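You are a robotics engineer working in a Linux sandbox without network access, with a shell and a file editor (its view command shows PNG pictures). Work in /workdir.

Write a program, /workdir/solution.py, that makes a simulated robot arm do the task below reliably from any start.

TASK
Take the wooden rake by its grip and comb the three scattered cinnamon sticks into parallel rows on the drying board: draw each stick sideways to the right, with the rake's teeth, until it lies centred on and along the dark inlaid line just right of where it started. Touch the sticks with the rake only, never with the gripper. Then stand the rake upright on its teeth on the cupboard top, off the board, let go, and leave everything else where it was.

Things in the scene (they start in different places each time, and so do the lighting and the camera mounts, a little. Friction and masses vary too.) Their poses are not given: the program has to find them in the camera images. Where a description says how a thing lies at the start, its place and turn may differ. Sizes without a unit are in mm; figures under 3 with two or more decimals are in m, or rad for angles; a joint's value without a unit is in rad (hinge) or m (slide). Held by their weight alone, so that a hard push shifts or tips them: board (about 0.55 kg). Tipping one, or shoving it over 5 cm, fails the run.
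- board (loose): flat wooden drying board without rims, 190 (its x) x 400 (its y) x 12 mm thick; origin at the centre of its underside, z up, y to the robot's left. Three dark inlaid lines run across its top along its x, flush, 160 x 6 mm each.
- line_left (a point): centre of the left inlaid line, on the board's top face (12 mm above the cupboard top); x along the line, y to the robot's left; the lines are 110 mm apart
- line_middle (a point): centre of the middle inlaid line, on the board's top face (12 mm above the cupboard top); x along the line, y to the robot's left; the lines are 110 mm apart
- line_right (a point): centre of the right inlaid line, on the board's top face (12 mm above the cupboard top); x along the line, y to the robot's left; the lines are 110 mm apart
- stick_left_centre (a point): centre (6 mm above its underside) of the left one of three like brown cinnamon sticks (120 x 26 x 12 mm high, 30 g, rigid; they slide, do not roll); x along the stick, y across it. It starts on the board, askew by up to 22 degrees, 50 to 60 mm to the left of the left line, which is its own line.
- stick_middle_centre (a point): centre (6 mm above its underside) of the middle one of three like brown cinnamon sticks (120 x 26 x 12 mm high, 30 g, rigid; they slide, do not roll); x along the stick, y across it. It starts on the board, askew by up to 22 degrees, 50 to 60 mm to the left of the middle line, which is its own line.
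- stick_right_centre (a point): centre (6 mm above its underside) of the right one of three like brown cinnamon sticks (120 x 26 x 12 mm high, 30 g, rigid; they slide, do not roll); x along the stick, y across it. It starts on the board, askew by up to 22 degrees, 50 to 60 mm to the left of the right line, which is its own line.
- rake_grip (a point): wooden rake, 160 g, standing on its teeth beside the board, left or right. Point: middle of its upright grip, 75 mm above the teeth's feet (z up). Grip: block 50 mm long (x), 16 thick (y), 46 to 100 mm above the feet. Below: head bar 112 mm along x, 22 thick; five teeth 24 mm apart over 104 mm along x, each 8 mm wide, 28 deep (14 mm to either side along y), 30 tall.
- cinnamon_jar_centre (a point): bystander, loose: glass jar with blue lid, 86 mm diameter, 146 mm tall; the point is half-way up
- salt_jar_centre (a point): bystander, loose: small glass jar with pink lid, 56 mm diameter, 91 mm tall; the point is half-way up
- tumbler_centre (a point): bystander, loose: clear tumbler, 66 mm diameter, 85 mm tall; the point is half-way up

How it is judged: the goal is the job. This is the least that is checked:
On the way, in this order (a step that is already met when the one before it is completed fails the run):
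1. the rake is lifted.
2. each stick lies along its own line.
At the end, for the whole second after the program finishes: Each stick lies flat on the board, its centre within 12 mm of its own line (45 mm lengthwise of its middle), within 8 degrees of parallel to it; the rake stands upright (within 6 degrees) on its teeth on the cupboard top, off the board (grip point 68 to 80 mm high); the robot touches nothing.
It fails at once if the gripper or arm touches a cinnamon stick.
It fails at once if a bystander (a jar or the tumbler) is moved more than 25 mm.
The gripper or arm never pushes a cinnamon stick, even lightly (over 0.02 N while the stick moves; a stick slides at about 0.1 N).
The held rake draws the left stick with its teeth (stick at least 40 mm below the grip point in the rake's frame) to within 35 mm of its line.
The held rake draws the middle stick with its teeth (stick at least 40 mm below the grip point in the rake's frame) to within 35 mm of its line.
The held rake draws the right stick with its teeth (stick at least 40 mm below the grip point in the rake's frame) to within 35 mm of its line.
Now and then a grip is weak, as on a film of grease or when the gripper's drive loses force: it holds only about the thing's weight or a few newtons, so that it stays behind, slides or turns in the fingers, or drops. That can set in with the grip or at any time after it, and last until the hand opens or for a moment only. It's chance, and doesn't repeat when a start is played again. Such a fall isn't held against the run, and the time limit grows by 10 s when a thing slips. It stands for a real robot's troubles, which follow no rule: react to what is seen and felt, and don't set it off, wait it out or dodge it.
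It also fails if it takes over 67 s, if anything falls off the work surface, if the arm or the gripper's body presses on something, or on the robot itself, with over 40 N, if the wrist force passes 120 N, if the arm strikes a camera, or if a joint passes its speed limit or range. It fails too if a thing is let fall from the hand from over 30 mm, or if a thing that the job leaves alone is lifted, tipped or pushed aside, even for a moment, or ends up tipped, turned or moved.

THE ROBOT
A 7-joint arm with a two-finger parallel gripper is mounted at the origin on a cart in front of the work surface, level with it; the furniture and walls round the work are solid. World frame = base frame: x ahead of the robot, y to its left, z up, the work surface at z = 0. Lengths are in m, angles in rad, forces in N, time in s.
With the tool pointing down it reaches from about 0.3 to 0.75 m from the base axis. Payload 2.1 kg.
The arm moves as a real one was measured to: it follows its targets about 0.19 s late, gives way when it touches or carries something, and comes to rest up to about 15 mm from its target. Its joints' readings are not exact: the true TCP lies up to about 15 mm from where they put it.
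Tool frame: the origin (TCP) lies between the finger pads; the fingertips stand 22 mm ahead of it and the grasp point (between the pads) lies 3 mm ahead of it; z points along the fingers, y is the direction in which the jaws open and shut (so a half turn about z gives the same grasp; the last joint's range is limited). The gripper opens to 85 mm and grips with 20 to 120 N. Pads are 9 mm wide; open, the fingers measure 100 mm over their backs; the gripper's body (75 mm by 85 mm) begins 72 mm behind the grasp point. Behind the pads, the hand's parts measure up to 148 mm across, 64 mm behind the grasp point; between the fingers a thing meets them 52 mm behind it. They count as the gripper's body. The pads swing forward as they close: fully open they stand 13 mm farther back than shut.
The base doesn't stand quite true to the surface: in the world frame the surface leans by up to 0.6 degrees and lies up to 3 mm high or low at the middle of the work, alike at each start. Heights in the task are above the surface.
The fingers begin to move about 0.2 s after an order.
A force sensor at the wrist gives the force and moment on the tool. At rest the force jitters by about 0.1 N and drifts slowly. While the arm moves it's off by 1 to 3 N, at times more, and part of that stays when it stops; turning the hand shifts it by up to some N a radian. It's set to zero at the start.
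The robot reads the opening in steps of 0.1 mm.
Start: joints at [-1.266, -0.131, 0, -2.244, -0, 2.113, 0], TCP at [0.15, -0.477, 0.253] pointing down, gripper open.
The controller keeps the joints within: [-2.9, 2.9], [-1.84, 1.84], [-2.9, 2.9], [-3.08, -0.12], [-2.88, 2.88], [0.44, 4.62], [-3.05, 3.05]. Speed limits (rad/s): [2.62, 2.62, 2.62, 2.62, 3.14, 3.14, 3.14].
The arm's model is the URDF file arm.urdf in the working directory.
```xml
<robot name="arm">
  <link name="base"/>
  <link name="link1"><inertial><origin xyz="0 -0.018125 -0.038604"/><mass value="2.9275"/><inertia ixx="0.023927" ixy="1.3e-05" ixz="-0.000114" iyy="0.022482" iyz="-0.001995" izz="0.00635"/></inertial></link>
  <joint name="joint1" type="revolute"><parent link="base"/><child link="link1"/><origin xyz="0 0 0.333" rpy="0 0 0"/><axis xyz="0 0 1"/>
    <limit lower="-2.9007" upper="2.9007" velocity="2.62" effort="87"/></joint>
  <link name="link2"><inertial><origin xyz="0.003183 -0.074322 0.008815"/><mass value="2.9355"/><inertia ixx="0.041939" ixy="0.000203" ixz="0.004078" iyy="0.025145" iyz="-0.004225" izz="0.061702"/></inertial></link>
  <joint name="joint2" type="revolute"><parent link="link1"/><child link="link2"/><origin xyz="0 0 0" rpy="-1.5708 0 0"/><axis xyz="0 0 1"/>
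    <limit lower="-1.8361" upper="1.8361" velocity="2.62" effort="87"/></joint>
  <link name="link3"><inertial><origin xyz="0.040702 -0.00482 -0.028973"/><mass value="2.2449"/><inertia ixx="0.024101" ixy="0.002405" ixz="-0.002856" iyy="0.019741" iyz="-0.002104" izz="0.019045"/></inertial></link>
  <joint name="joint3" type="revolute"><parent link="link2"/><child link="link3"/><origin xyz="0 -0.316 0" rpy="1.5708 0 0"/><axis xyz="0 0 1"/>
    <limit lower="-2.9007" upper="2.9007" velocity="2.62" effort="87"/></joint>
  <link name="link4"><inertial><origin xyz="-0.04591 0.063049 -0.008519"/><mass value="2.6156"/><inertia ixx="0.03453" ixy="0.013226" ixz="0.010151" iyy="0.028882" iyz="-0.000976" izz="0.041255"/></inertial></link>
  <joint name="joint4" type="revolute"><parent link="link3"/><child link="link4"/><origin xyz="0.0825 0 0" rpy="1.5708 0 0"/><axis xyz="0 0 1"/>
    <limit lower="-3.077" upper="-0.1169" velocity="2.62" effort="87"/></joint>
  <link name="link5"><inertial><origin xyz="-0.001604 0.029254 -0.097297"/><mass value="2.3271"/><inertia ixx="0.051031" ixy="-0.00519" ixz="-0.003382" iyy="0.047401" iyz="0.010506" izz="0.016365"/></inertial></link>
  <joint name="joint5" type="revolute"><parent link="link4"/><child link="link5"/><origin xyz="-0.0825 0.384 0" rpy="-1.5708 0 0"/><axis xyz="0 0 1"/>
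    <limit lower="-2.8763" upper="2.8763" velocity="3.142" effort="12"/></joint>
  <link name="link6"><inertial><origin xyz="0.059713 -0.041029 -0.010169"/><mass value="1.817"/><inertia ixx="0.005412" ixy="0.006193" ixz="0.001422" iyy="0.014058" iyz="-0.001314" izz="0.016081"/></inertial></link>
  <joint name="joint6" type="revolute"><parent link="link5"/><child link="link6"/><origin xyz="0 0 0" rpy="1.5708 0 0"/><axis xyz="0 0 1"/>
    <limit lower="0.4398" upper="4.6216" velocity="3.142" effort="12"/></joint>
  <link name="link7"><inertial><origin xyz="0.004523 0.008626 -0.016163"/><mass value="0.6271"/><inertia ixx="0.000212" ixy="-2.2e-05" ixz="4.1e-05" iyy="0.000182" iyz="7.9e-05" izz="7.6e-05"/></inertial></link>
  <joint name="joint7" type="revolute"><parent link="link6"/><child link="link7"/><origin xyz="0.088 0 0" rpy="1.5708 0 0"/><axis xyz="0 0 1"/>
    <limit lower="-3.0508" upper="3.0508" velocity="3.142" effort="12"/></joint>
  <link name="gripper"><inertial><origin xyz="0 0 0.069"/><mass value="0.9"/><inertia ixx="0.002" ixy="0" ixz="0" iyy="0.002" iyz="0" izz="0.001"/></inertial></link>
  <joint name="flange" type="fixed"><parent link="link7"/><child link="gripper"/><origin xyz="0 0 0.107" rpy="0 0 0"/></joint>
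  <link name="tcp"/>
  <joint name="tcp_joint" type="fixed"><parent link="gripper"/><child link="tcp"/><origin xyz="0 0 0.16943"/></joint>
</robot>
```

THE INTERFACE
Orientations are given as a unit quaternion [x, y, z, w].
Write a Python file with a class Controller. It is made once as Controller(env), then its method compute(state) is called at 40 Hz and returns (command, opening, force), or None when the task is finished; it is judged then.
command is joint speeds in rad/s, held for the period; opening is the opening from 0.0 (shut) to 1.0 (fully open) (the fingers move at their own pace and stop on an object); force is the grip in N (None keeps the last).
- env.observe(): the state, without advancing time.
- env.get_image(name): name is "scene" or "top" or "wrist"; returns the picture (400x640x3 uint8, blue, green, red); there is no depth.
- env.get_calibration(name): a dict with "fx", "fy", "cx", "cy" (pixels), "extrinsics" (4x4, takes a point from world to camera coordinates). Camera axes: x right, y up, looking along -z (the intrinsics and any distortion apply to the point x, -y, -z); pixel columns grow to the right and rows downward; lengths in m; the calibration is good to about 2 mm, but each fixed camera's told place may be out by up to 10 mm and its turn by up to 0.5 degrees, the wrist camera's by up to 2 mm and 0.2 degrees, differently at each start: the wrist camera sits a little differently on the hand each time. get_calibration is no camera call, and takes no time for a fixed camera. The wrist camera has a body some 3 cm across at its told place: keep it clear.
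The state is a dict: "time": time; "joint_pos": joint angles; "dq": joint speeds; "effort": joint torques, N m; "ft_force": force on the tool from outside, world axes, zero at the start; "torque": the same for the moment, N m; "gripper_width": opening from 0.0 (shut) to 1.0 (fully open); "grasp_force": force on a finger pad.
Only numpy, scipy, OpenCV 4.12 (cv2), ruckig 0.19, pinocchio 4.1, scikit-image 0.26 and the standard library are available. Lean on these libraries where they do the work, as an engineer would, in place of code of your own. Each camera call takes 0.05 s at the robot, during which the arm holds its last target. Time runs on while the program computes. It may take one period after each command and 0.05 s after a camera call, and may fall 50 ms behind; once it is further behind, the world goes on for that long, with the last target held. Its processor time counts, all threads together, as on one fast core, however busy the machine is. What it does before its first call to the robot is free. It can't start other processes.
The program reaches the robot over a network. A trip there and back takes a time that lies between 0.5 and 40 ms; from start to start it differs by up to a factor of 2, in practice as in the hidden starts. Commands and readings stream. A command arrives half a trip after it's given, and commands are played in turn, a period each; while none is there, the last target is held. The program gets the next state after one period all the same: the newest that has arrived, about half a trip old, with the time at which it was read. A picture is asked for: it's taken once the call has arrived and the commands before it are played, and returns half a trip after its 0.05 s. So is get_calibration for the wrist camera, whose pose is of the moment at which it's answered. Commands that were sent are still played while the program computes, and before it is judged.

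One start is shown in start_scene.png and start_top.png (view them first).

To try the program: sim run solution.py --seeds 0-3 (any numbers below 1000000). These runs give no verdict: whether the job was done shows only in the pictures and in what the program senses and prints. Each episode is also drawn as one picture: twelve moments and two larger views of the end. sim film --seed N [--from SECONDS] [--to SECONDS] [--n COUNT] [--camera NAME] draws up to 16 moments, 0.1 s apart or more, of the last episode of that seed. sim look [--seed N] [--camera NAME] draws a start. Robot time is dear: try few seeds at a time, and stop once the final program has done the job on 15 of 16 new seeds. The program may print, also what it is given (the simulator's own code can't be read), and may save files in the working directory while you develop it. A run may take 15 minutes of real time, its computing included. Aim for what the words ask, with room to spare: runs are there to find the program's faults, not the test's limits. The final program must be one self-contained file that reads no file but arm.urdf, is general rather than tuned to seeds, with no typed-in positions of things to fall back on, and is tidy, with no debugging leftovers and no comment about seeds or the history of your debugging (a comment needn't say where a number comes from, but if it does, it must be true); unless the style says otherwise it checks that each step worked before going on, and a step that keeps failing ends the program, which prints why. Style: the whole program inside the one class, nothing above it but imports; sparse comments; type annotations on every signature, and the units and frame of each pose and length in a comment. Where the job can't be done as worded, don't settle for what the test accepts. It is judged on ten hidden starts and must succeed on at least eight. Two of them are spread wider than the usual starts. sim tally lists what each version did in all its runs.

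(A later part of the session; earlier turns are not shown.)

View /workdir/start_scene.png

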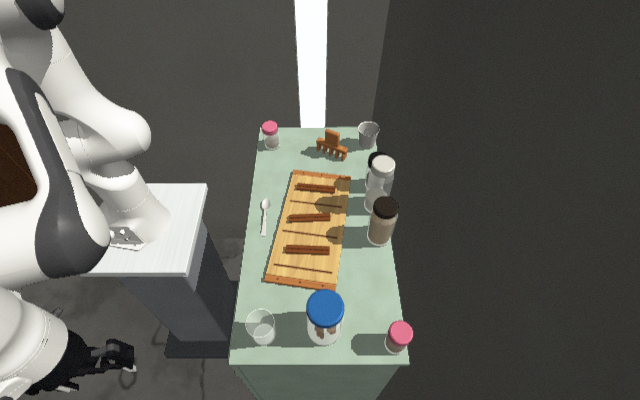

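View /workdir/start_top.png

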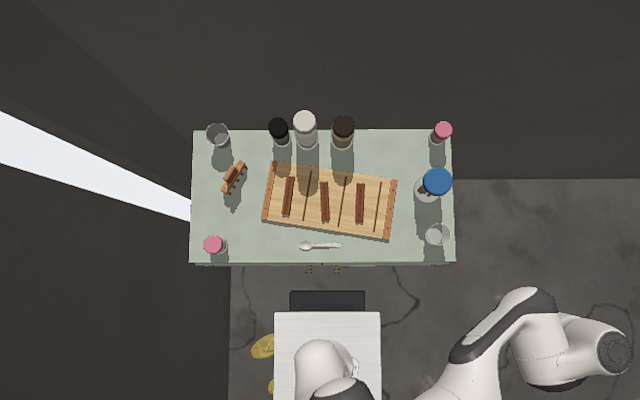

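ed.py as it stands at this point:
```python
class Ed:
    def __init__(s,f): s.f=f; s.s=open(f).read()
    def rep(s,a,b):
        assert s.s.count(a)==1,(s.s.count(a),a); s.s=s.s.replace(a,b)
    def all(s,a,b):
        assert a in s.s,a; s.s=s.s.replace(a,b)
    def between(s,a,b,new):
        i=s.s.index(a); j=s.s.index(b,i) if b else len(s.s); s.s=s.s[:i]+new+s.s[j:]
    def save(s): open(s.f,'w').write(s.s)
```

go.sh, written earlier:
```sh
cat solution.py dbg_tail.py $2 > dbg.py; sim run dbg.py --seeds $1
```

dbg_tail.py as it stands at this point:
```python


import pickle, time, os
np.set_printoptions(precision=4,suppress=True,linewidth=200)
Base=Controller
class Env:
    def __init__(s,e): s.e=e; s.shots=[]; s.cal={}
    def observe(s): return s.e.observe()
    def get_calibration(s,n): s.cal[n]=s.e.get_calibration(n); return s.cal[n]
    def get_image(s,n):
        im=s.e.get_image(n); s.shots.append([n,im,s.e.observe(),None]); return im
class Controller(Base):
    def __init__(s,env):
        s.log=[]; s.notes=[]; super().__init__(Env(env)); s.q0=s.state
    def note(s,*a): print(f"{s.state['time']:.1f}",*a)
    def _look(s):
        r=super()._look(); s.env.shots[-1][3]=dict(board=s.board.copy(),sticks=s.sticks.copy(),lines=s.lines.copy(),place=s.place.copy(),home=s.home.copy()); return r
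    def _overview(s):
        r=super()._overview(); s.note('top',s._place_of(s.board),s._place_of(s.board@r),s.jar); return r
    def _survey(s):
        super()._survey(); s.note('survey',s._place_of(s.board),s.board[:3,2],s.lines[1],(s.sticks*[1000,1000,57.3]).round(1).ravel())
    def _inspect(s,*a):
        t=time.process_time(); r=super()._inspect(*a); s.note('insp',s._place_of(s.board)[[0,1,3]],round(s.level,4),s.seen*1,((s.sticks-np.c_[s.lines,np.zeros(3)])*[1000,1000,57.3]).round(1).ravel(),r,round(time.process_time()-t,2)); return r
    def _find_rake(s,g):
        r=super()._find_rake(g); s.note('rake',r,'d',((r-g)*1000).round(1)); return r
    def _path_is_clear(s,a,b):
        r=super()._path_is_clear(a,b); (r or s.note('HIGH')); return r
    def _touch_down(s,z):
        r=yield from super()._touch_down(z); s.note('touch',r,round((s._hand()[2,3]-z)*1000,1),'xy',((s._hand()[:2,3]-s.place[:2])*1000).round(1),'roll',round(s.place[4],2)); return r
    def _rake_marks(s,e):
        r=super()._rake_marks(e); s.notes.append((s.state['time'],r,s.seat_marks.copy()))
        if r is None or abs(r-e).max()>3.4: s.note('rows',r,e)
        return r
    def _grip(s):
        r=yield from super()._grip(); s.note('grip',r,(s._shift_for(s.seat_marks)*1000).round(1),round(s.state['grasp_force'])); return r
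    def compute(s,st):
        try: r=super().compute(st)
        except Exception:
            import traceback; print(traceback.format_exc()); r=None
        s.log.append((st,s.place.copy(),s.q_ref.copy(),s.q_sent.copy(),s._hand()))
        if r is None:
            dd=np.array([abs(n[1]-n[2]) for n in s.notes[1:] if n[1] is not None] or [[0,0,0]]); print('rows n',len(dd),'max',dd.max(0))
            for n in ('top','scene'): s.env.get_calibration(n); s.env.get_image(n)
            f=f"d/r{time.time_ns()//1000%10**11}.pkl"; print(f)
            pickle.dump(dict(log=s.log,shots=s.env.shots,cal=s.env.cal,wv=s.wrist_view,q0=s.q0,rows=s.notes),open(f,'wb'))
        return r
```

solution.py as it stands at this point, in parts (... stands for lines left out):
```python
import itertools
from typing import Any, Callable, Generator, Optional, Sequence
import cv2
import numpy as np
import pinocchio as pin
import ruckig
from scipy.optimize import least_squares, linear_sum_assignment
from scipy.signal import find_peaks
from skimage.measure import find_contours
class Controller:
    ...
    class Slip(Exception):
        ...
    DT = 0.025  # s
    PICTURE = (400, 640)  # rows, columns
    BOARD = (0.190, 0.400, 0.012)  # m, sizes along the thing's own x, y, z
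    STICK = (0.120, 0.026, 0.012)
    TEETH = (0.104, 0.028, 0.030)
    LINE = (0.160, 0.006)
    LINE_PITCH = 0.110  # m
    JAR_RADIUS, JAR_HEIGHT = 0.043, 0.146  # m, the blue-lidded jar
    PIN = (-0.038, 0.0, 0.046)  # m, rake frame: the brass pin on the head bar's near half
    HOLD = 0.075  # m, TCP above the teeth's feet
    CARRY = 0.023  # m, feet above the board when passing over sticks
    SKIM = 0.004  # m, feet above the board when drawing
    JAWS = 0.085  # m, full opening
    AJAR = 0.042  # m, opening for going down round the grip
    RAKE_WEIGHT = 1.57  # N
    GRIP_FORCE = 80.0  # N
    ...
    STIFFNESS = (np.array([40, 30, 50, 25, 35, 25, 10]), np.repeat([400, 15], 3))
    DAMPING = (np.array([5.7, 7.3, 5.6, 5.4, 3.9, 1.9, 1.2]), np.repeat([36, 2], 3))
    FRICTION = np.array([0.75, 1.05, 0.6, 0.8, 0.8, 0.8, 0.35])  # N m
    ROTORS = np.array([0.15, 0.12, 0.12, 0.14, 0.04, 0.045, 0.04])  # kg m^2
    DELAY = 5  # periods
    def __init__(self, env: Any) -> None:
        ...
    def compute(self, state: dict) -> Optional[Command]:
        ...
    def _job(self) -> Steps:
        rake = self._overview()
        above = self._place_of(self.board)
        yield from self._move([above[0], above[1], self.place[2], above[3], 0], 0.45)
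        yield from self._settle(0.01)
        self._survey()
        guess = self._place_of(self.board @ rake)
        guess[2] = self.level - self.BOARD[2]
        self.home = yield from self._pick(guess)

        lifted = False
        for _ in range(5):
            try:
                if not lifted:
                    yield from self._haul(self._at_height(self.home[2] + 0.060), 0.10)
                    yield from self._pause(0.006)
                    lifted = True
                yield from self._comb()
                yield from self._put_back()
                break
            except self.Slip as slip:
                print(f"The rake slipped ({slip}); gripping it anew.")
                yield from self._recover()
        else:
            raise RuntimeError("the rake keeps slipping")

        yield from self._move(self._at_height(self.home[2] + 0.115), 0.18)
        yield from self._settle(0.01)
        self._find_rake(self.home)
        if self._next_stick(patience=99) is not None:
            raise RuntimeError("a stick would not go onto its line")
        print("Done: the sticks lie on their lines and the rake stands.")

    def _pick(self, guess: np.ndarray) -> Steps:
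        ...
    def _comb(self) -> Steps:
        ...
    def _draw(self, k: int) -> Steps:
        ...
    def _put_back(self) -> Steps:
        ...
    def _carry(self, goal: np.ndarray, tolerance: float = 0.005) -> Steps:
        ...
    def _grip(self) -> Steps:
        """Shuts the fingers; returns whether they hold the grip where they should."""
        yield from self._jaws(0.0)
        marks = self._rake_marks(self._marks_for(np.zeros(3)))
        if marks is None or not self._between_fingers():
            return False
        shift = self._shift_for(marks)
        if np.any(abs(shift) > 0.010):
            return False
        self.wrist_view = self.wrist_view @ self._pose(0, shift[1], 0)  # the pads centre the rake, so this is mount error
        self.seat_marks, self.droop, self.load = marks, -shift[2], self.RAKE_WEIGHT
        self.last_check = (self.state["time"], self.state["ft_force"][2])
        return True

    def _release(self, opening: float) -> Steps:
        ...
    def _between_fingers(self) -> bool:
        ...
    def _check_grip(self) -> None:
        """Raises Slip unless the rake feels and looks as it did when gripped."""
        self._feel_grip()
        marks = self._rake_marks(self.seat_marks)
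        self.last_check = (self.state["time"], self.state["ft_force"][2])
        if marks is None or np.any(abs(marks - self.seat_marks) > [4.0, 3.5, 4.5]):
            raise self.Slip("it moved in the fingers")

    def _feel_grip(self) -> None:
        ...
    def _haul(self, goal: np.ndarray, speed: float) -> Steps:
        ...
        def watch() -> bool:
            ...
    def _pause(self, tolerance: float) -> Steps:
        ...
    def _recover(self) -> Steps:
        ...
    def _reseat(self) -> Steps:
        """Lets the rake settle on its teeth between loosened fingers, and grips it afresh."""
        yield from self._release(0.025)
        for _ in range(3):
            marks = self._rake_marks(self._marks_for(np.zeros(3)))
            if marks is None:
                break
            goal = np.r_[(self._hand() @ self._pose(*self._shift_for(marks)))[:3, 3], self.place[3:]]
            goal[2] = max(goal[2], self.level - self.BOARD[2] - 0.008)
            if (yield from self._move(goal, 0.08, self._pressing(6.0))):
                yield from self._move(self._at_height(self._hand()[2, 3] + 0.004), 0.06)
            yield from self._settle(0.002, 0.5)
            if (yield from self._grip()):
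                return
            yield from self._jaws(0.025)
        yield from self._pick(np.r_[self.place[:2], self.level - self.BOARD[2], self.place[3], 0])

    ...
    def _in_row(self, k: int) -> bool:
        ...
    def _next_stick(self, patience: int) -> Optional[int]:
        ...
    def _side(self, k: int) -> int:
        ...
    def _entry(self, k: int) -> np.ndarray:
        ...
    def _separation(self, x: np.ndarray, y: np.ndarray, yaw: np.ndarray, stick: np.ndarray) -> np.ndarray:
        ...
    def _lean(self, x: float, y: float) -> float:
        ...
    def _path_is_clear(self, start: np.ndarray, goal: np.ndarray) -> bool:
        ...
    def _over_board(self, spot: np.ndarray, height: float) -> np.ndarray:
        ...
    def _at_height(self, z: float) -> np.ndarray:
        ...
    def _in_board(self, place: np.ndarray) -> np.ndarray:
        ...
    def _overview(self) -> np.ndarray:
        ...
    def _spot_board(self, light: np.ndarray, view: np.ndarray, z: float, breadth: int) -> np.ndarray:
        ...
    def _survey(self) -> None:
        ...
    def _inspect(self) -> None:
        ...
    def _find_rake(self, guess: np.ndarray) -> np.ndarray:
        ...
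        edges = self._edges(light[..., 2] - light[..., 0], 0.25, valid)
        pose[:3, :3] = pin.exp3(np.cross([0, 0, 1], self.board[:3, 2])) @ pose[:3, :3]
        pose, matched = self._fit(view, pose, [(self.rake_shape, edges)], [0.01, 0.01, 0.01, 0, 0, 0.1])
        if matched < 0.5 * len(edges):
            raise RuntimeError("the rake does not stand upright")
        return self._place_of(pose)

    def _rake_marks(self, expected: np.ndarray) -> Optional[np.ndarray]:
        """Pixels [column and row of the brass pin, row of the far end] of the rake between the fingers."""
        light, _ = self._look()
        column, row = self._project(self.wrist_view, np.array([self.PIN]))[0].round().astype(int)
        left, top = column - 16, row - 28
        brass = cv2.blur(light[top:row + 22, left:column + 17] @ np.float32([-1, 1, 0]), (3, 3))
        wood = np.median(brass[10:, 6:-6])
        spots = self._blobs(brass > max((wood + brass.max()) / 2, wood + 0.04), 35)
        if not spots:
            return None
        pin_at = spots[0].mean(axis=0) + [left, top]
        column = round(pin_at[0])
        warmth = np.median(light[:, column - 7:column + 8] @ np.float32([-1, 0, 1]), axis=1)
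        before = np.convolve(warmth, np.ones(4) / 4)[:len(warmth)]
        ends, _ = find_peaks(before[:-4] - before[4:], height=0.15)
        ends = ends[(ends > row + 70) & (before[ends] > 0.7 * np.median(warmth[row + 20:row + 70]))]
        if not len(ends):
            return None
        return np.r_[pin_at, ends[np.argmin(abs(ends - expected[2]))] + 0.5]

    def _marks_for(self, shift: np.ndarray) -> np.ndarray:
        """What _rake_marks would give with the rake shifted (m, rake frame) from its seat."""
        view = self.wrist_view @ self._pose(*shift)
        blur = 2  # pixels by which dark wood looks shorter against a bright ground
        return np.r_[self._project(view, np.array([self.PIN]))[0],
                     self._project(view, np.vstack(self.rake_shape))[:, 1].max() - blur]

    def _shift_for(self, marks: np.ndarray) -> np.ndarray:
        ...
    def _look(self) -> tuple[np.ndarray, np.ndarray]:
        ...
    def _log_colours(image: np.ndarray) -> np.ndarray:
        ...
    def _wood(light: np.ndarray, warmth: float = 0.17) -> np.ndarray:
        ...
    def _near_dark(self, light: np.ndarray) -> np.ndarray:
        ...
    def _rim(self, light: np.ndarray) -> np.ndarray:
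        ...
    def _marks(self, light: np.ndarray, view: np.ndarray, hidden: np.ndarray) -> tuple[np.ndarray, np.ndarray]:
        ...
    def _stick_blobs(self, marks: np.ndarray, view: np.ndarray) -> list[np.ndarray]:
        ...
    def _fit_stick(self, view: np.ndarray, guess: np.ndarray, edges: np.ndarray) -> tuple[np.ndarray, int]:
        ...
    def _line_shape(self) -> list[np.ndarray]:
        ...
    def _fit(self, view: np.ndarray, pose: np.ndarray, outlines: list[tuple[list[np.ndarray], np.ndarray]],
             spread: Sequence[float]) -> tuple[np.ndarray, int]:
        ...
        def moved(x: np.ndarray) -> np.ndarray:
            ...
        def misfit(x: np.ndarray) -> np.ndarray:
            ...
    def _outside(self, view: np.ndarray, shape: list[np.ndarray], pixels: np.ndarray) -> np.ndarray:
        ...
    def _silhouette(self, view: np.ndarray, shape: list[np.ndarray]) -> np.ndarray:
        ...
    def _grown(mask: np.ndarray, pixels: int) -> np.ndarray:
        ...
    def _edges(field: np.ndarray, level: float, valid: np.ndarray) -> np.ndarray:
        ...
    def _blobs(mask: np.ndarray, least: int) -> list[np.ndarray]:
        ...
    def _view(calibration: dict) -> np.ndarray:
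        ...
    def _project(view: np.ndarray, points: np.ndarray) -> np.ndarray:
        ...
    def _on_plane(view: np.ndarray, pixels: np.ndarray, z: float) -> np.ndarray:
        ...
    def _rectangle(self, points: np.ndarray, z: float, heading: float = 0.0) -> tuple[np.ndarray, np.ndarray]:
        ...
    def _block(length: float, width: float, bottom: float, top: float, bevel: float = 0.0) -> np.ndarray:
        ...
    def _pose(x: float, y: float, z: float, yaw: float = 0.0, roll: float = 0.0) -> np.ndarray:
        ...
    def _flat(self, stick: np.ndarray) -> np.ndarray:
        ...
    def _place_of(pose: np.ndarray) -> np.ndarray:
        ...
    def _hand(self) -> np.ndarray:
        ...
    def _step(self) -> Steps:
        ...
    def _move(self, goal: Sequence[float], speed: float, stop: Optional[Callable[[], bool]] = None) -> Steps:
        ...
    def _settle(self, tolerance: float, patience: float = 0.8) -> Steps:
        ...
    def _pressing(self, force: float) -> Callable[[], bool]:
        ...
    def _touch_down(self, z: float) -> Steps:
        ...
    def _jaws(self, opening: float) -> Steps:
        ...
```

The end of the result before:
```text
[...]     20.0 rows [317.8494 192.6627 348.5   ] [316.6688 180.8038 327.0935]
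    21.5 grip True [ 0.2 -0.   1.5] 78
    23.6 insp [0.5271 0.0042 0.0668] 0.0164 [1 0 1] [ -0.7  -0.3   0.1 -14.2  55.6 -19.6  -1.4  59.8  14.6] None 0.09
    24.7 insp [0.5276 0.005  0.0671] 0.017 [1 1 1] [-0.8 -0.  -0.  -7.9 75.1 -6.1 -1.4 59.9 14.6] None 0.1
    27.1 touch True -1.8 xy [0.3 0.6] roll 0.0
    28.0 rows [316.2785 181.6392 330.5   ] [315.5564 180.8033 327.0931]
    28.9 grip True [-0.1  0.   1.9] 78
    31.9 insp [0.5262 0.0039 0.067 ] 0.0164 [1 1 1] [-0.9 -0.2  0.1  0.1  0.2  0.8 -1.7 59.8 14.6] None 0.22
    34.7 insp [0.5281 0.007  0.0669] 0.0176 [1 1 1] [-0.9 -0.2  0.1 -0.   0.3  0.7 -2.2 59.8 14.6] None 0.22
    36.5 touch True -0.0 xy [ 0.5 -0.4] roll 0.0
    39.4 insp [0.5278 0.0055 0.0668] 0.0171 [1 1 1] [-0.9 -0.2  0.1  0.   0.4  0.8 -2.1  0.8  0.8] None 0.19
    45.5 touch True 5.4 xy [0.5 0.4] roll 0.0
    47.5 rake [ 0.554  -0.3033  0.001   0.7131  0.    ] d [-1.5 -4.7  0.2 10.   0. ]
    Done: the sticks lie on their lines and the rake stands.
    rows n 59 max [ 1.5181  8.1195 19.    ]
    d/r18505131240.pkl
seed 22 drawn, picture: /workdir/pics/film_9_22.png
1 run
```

```bash
cd /workdir; python - <<'E'
import pickle,cv2,numpy as np
o=[];o2=[]
for f,ts in (('d/r18227152197.pkl',[6.6,7.1,9.4,18.9,21.4,22.7]),('d/r18505131240.pkl',[17.6,20.0,21.5,23.6])):
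    D=pickle.load(open(f,'rb')); W=[s for s in D['shots'] if s[0]=='wrist']
    for t in ts:
        im=min(W,key=lambda s:abs(s[2]['time']-t))[1][120:360,270:365]; o.append(cv2.resize(im,None,fx=2,fy=2))
        l=np.log(cv2.GaussianBlur(im.astype(np.float32),(0,0),.6)+2); o2.append(cv2.resize(np.vstack([cv2.applyColorMap(np.clip(x,0,255).astype(np.uint8),cv2.COLORMAP_TURBO) for x in ((l[...,1]-l[...,0])*350,(l[...,2]-l[...,0])*280)]),None,fx=2,fy=2))
cv2.imwrite('m.png',np.vstack([np.hstack(o),np.hstack(o2)]))
E
```

View /workdir/m.png

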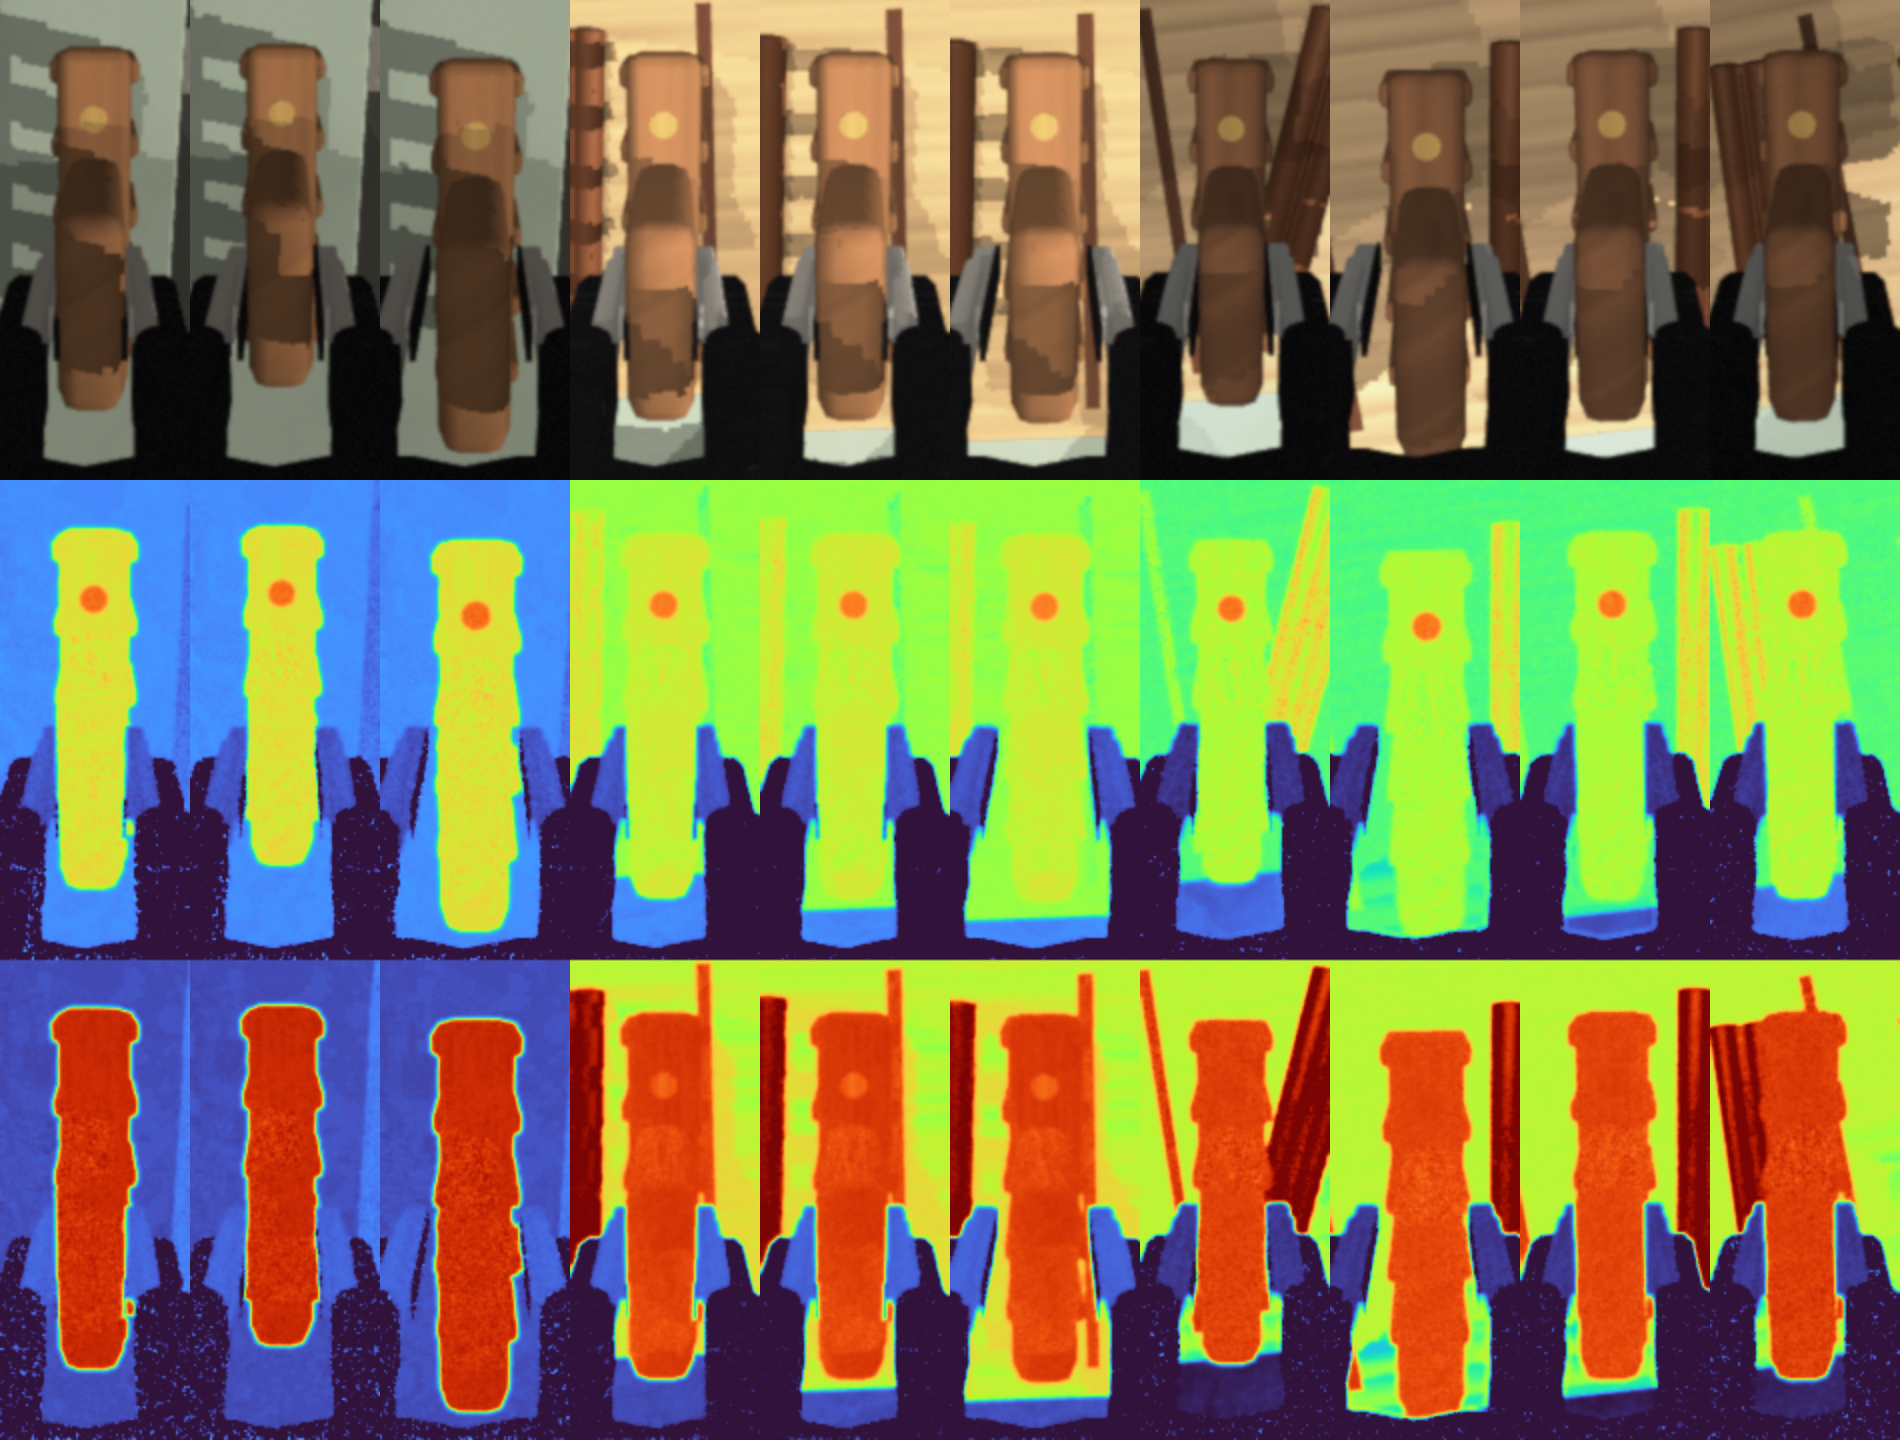

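```bash
cd /workdir; python - <<'E'
from ed import Ed
e=Ed('solution.py')
e.between("    def _rake_marks","    def _marks_for",'''    def _rake_marks(self, expected: np.ndarray) -> np.ndarray:
        """Pixels [column and row of the brass pin, row of the far end] of the rake between the fingers; NaN if unseen."""
        light, _ = self._look()
        column, row = self._project(self.wrist_view, np.array([self.PIN]))[0].round().astype(int)
        left, top = column - 16, row - 28
        brass = cv2.blur(light[top:row + 24, left:column + 17] @ np.float32([-1, 1, 0]), (3, 3))
        wood = np.median(brass[10:, 6:-6])
        spots = self._blobs(brass > max((wood + brass.max()) / 2, wood + 0.04), 35)
        if not spots:
            return np.full(3, np.nan)
        pin_at = spots[0].mean(axis=0) + [left, top]

        column = round(pin_at[0])
        brown = np.median(light[:, column - 7:column + 8] @ np.float32([-1, -1, 2]), axis=1)
        before = np.convolve(brown, np.ones(4) / 4)[:len(brown)]
        fall = before[:-4] - before[4:]
        ends, _ = find_peaks(fall, height=0.14, distance=3)
        ends = ends[(ends > row + 70) & (before[ends] > 0.7 * np.median(brown[row + 25:row + 70]))]
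        if not len(ends):
            return np.r_[pin_at, np.nan]
        return np.r_[pin_at, ends[np.argmax(np.minimum(fall[ends], 0.25) * np.exp(-abs(ends - expected[2]) / 15))] + 0.5]

''')
e.rep("if marks is None or not self._between","if np.isnan(marks).any() or not self._between")
e.rep("if marks is None or np.any(abs(marks -","if np.isnan(marks[0]) or np.any(abs(marks -")
e.rep("if marks is None:","if np.isnan(marks).any():")
e.rep("        self.home = yield from self._pick(guess)\n","        self.home = yield from self._pick(guess)\n        self.home[2] -= self.droop\n")
e.save()
e=Ed('dbg_tail.py'); e.rep("r is None or abs(r-e).max()>3.4","not abs(r-e).max()<3.4"); e.save()
E
(cat inj.py; echo "TRIG=lambda s,y,z: s.strokes[0]==0 and abs(y)<.25; DUR=None; HIDE=True") > t.py; sh go.sh 15 t.py
(cat inj.py; echo "TRIG=lambda s,y,z: s.strokes[2]==1 and y<.09; DUR=None; HIDE=True") > t.py; sh go.sh 41 t.py
(cat inj.py; echo "TRIG=lambda s,y,z: z>.04; DUR=.3; HIDE=False") > t.py; sh go.sh 42 t.py

```

```text
seed 15: ran (49.6 s, 0.38 s of it while the program computed)
  peaks (forces smoothed over 0.04 s; joint_speed as a share of its limit): {'wrist_N': 11.48, 'joint_speed': 0.52}
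  printed:
    0.0 top [ 0.5091  0.0365  0.012  -0.1823  0.    ] [0.4896 0.318  0.     0.5175 0.    ] [ 0.0505 -0.359 ]
    2.1 survey [ 0.5195  0.0177  0.0181 -0.1858  0.    ] [-0.0142  0.0192  0.9997] [ 0.0005 -0.04  ] [  4.  -90.3  16.8  -0.7  20.1  14.7   2.2 122.1  -6.9]
    3.6 rake [0.5049 0.3069 0.007  0.5262 0.    ] d [ 3.6  8.   0.9 12.3  0. ]
    4.5 rake [0.504  0.3091 0.0068 0.5314 0.    ] d [-0.9  2.2 -0.2  5.2  0. ]
    6.2 rows [313.1544 181.8255 327.5   ] [317.1953 180.8104 327.115 ]
    6.2 grip True [ 0.8  0.  -0.7] 78
    8.8 INJECT 0.24953071589875508 0.0236779971407172
    9.1 rows [312.474  181.4416 322.5   ] [313.1544 181.8255 327.5   ]
    The rake slipped (it moved in the fingers); gripping it anew.
    11.5 rows [311.5    201.7027 347.5   ] [313.1191 180.8084 327.1133]
    13.0 rows [306.0889 202.6889 349.5   ] [313.1191 180.8084 327.1133]
    13.0 grip False [ 0.8  0.  -0.7] 76
    13.6 rows [307.5862 201.4828 326.5   ] [313.1191 180.8084 327.1133]
    14.8 rows [322.0104 176.349  338.5   ] [313.1191 180.8084 327.1133]
    14.8 grip False [ 0.8  0.  -0.7] 77
    15.4 rows [323.6909 178.7152 346.5   ] [313.1191 180.8084 327.1133]
    16.8 grip True [-3.2 -0.   6.4] 78
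    21.2 insp [ 0.5175  0.024  -0.1799] 0.0185 [1 1 1] [ 0.9 59.4 16.9 -1.6 59.6 14.9  1.3 51.8 -6.8] None 0.29
    22.6 touch True 13.9 xy [0.9 0.4] roll 0.0
    23.5 rows [317.7857 162.3052 298.5   ] [314.7125 180.8092 327.114 ]
    25.0 rows [314.7469 183.3765 334.5   ] [314.7125 180.8092 327.114 ]
    25.0 grip True [ 0.4 -0.   4.6] 78
    27.9 insp [ 0.5165  0.024  -0.1783] 0.0182 [1 1 1] [ 4.  -1.8 -2.3 -2.1 59.7 14.9  1.2 51.6 -6.6] None 0.24
    30.4 insp [ 0.5186  0.0265 -0.1782] 0.0186 [1 1 1] [ 3.4 -2.2 -2.2 -2.1 59.8 14.9  1.3 51.7 -6.8] None 0.25
    32.0 touch True 1.1 xy [ 0.5 -0.7] roll 0.0
    35.0 insp [ 0.5181  0.0255 -0.1786] 0.018 [1 1 1] [ 3.4 -2.7 -2.3 -1.8 -0.9 -2.   1.2 51.8 -6.8] None 0.25
    37.1 insp [ 0.5193  0.0269 -0.1804] 0.0199 [1 1 1] [ 3.4 -2.7 -2.3 -2.5 -1.4 -2.   1.2 51.7 -6.8] None 0.26
    39.4 touch True -0.8 xy [ 1.1 -0.2] roll 0.0
    42.1 insp [ 0.519   0.0263 -0.1797] 0.0192 [1 1 1] [ 3.4 -2.7 -2.3 -2.4 -1.1 -1.8  0.  -1.3 -2.1] None 0.23
    46.0 touch True 2.4 xy [ 0.1 -0.4] roll 0.0
    48.0 rake [0.5083 0.304  0.0069 0.4782 0.    ] d [  4.3  -5.1   0.8 -53.2   0. ]
    Done: the sticks lie on their lines and the rake stands.
    rows n 52 max [10.5365 20.8634 32.    ]
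    d/r18919436070.pkl
seed 15 drawn, picture: /workdir/pics/film_10_15.png
1 run
seed 41: ran (40.6 s, 0.22 s of it while the program computed)
  peaks (forces smoothed over 0.04 s; joint_speed as a share of its limit): {'wrist_N': 4.44, 'joint_speed': 0.4}
  printed:
    0.0 top [ 0.5167 -0.0683  0.012   0.1306  0.    ] [ 0.4108 -0.3449  0.     -0.2981  0.    ] [0.0532 0.4294]
    2.1 survey [ 0.5325 -0.0853  0.0179  0.1269  0.    ] [-0.0097  0.0199  0.9998] [ 0.0009 -0.0401] [ -5.  -96.2  20.7  -4.5  16.4  15.7  10.8 123.9   4.4]
    3.6 rake [ 0.4213 -0.361   0.0048 -0.2956  0.    ] d [-4.4  0.7 -1.2  6.2  0. ]
    4.5 rake [ 0.4217 -0.3596  0.0046 -0.2959  0.    ] d [ 0.5  1.4 -0.2 -0.3  0. ]
    6.2 rows [316.1382 184.6118 332.5   ] [317.2026 180.7966 327.092 ]
    6.2 grip True [1.9 0.  1.5] 78
    11.6 insp [ 0.5306 -0.0794  0.1343] 0.0186 [1 1 1] [-6.1 54.1 20.7 -5.9 55.9 15.7  9.6 53.5  4.3] None 0.24
    13.4 touch True -1.3 xy [ 0.3 -0.2] roll 0.0
    16.4 insp [ 0.53   -0.0804  0.1333] 0.0187 [1 1 1] [-3.5 -0.4 -0.1 -5.9 56.  15.7  9.4 53.4  4.4] None 0.25
    19.0 insp [ 0.5324 -0.0777  0.1355] 0.0182 [1 1 1] [-3.7 -0.6 -0.1 -6.1 56.3 15.7  9.2 53.7  4.4] None 0.28
    20.7 touch True 0.5 xy [ 0.1 -0.9] roll 0.0
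    23.6 insp [ 0.5316 -0.0788  0.1342] 0.0183 [1 1 1] [-3.6 -0.7  0.  -3.7 -0.3 -0.   9.6 53.6  4.3] None 0.22
    25.7 insp [ 0.5338 -0.0762  0.1347] 0.0195 [1 1 1] [-3.6 -0.7  0.  -3.9 -0.2 -0.   9.2 53.6  4.5] None 0.24
    27.6 touch True -0.7 xy [ 0.6 -0.5] roll 0.0
    30.4 insp [ 0.5333 -0.0772  0.1346] 0.0189 [1 1 1] [-3.6 -0.7  0.  -3.8 -0.2  0.1  3.3  0.1 -0.1] None 0.13
    30.4 HIGH
    32.3 INJECT 0.08668392177501205 0.159
    34.0 rows [nan nan nan] [316.1382 184.6118 332.5   ]
    The rake slipped (it moved in the fingers); gripping it anew.
    Stopped: nothing to stand the rake on
    rows n 40 max [nan nan nan]
    d/r19117889498.pkl
seed 41 drawn, picture: /workdir/pics/film_11_41.png
1 run
seed 42: ran (3.58 s)
  peaks (forces smoothed over 0.04 s; joint_speed as a share of its limit): {'wrist_N': 1.83, 'joint_speed': 0.49}
  printed:
    0.0 top [0.5002 0.005  0.012  0.075  0.    ] [ 0.6161 -0.274   0.      0.1322  0.    ] [0.0132 0.333 ]
    Stopped: 2 sticks in sight, not 3
    rows n 1 max [0 0 0]
    d/r19135473786.pkl
seed 42 drawn, picture: /workdir/pics/film_12_42.png
1 run
```

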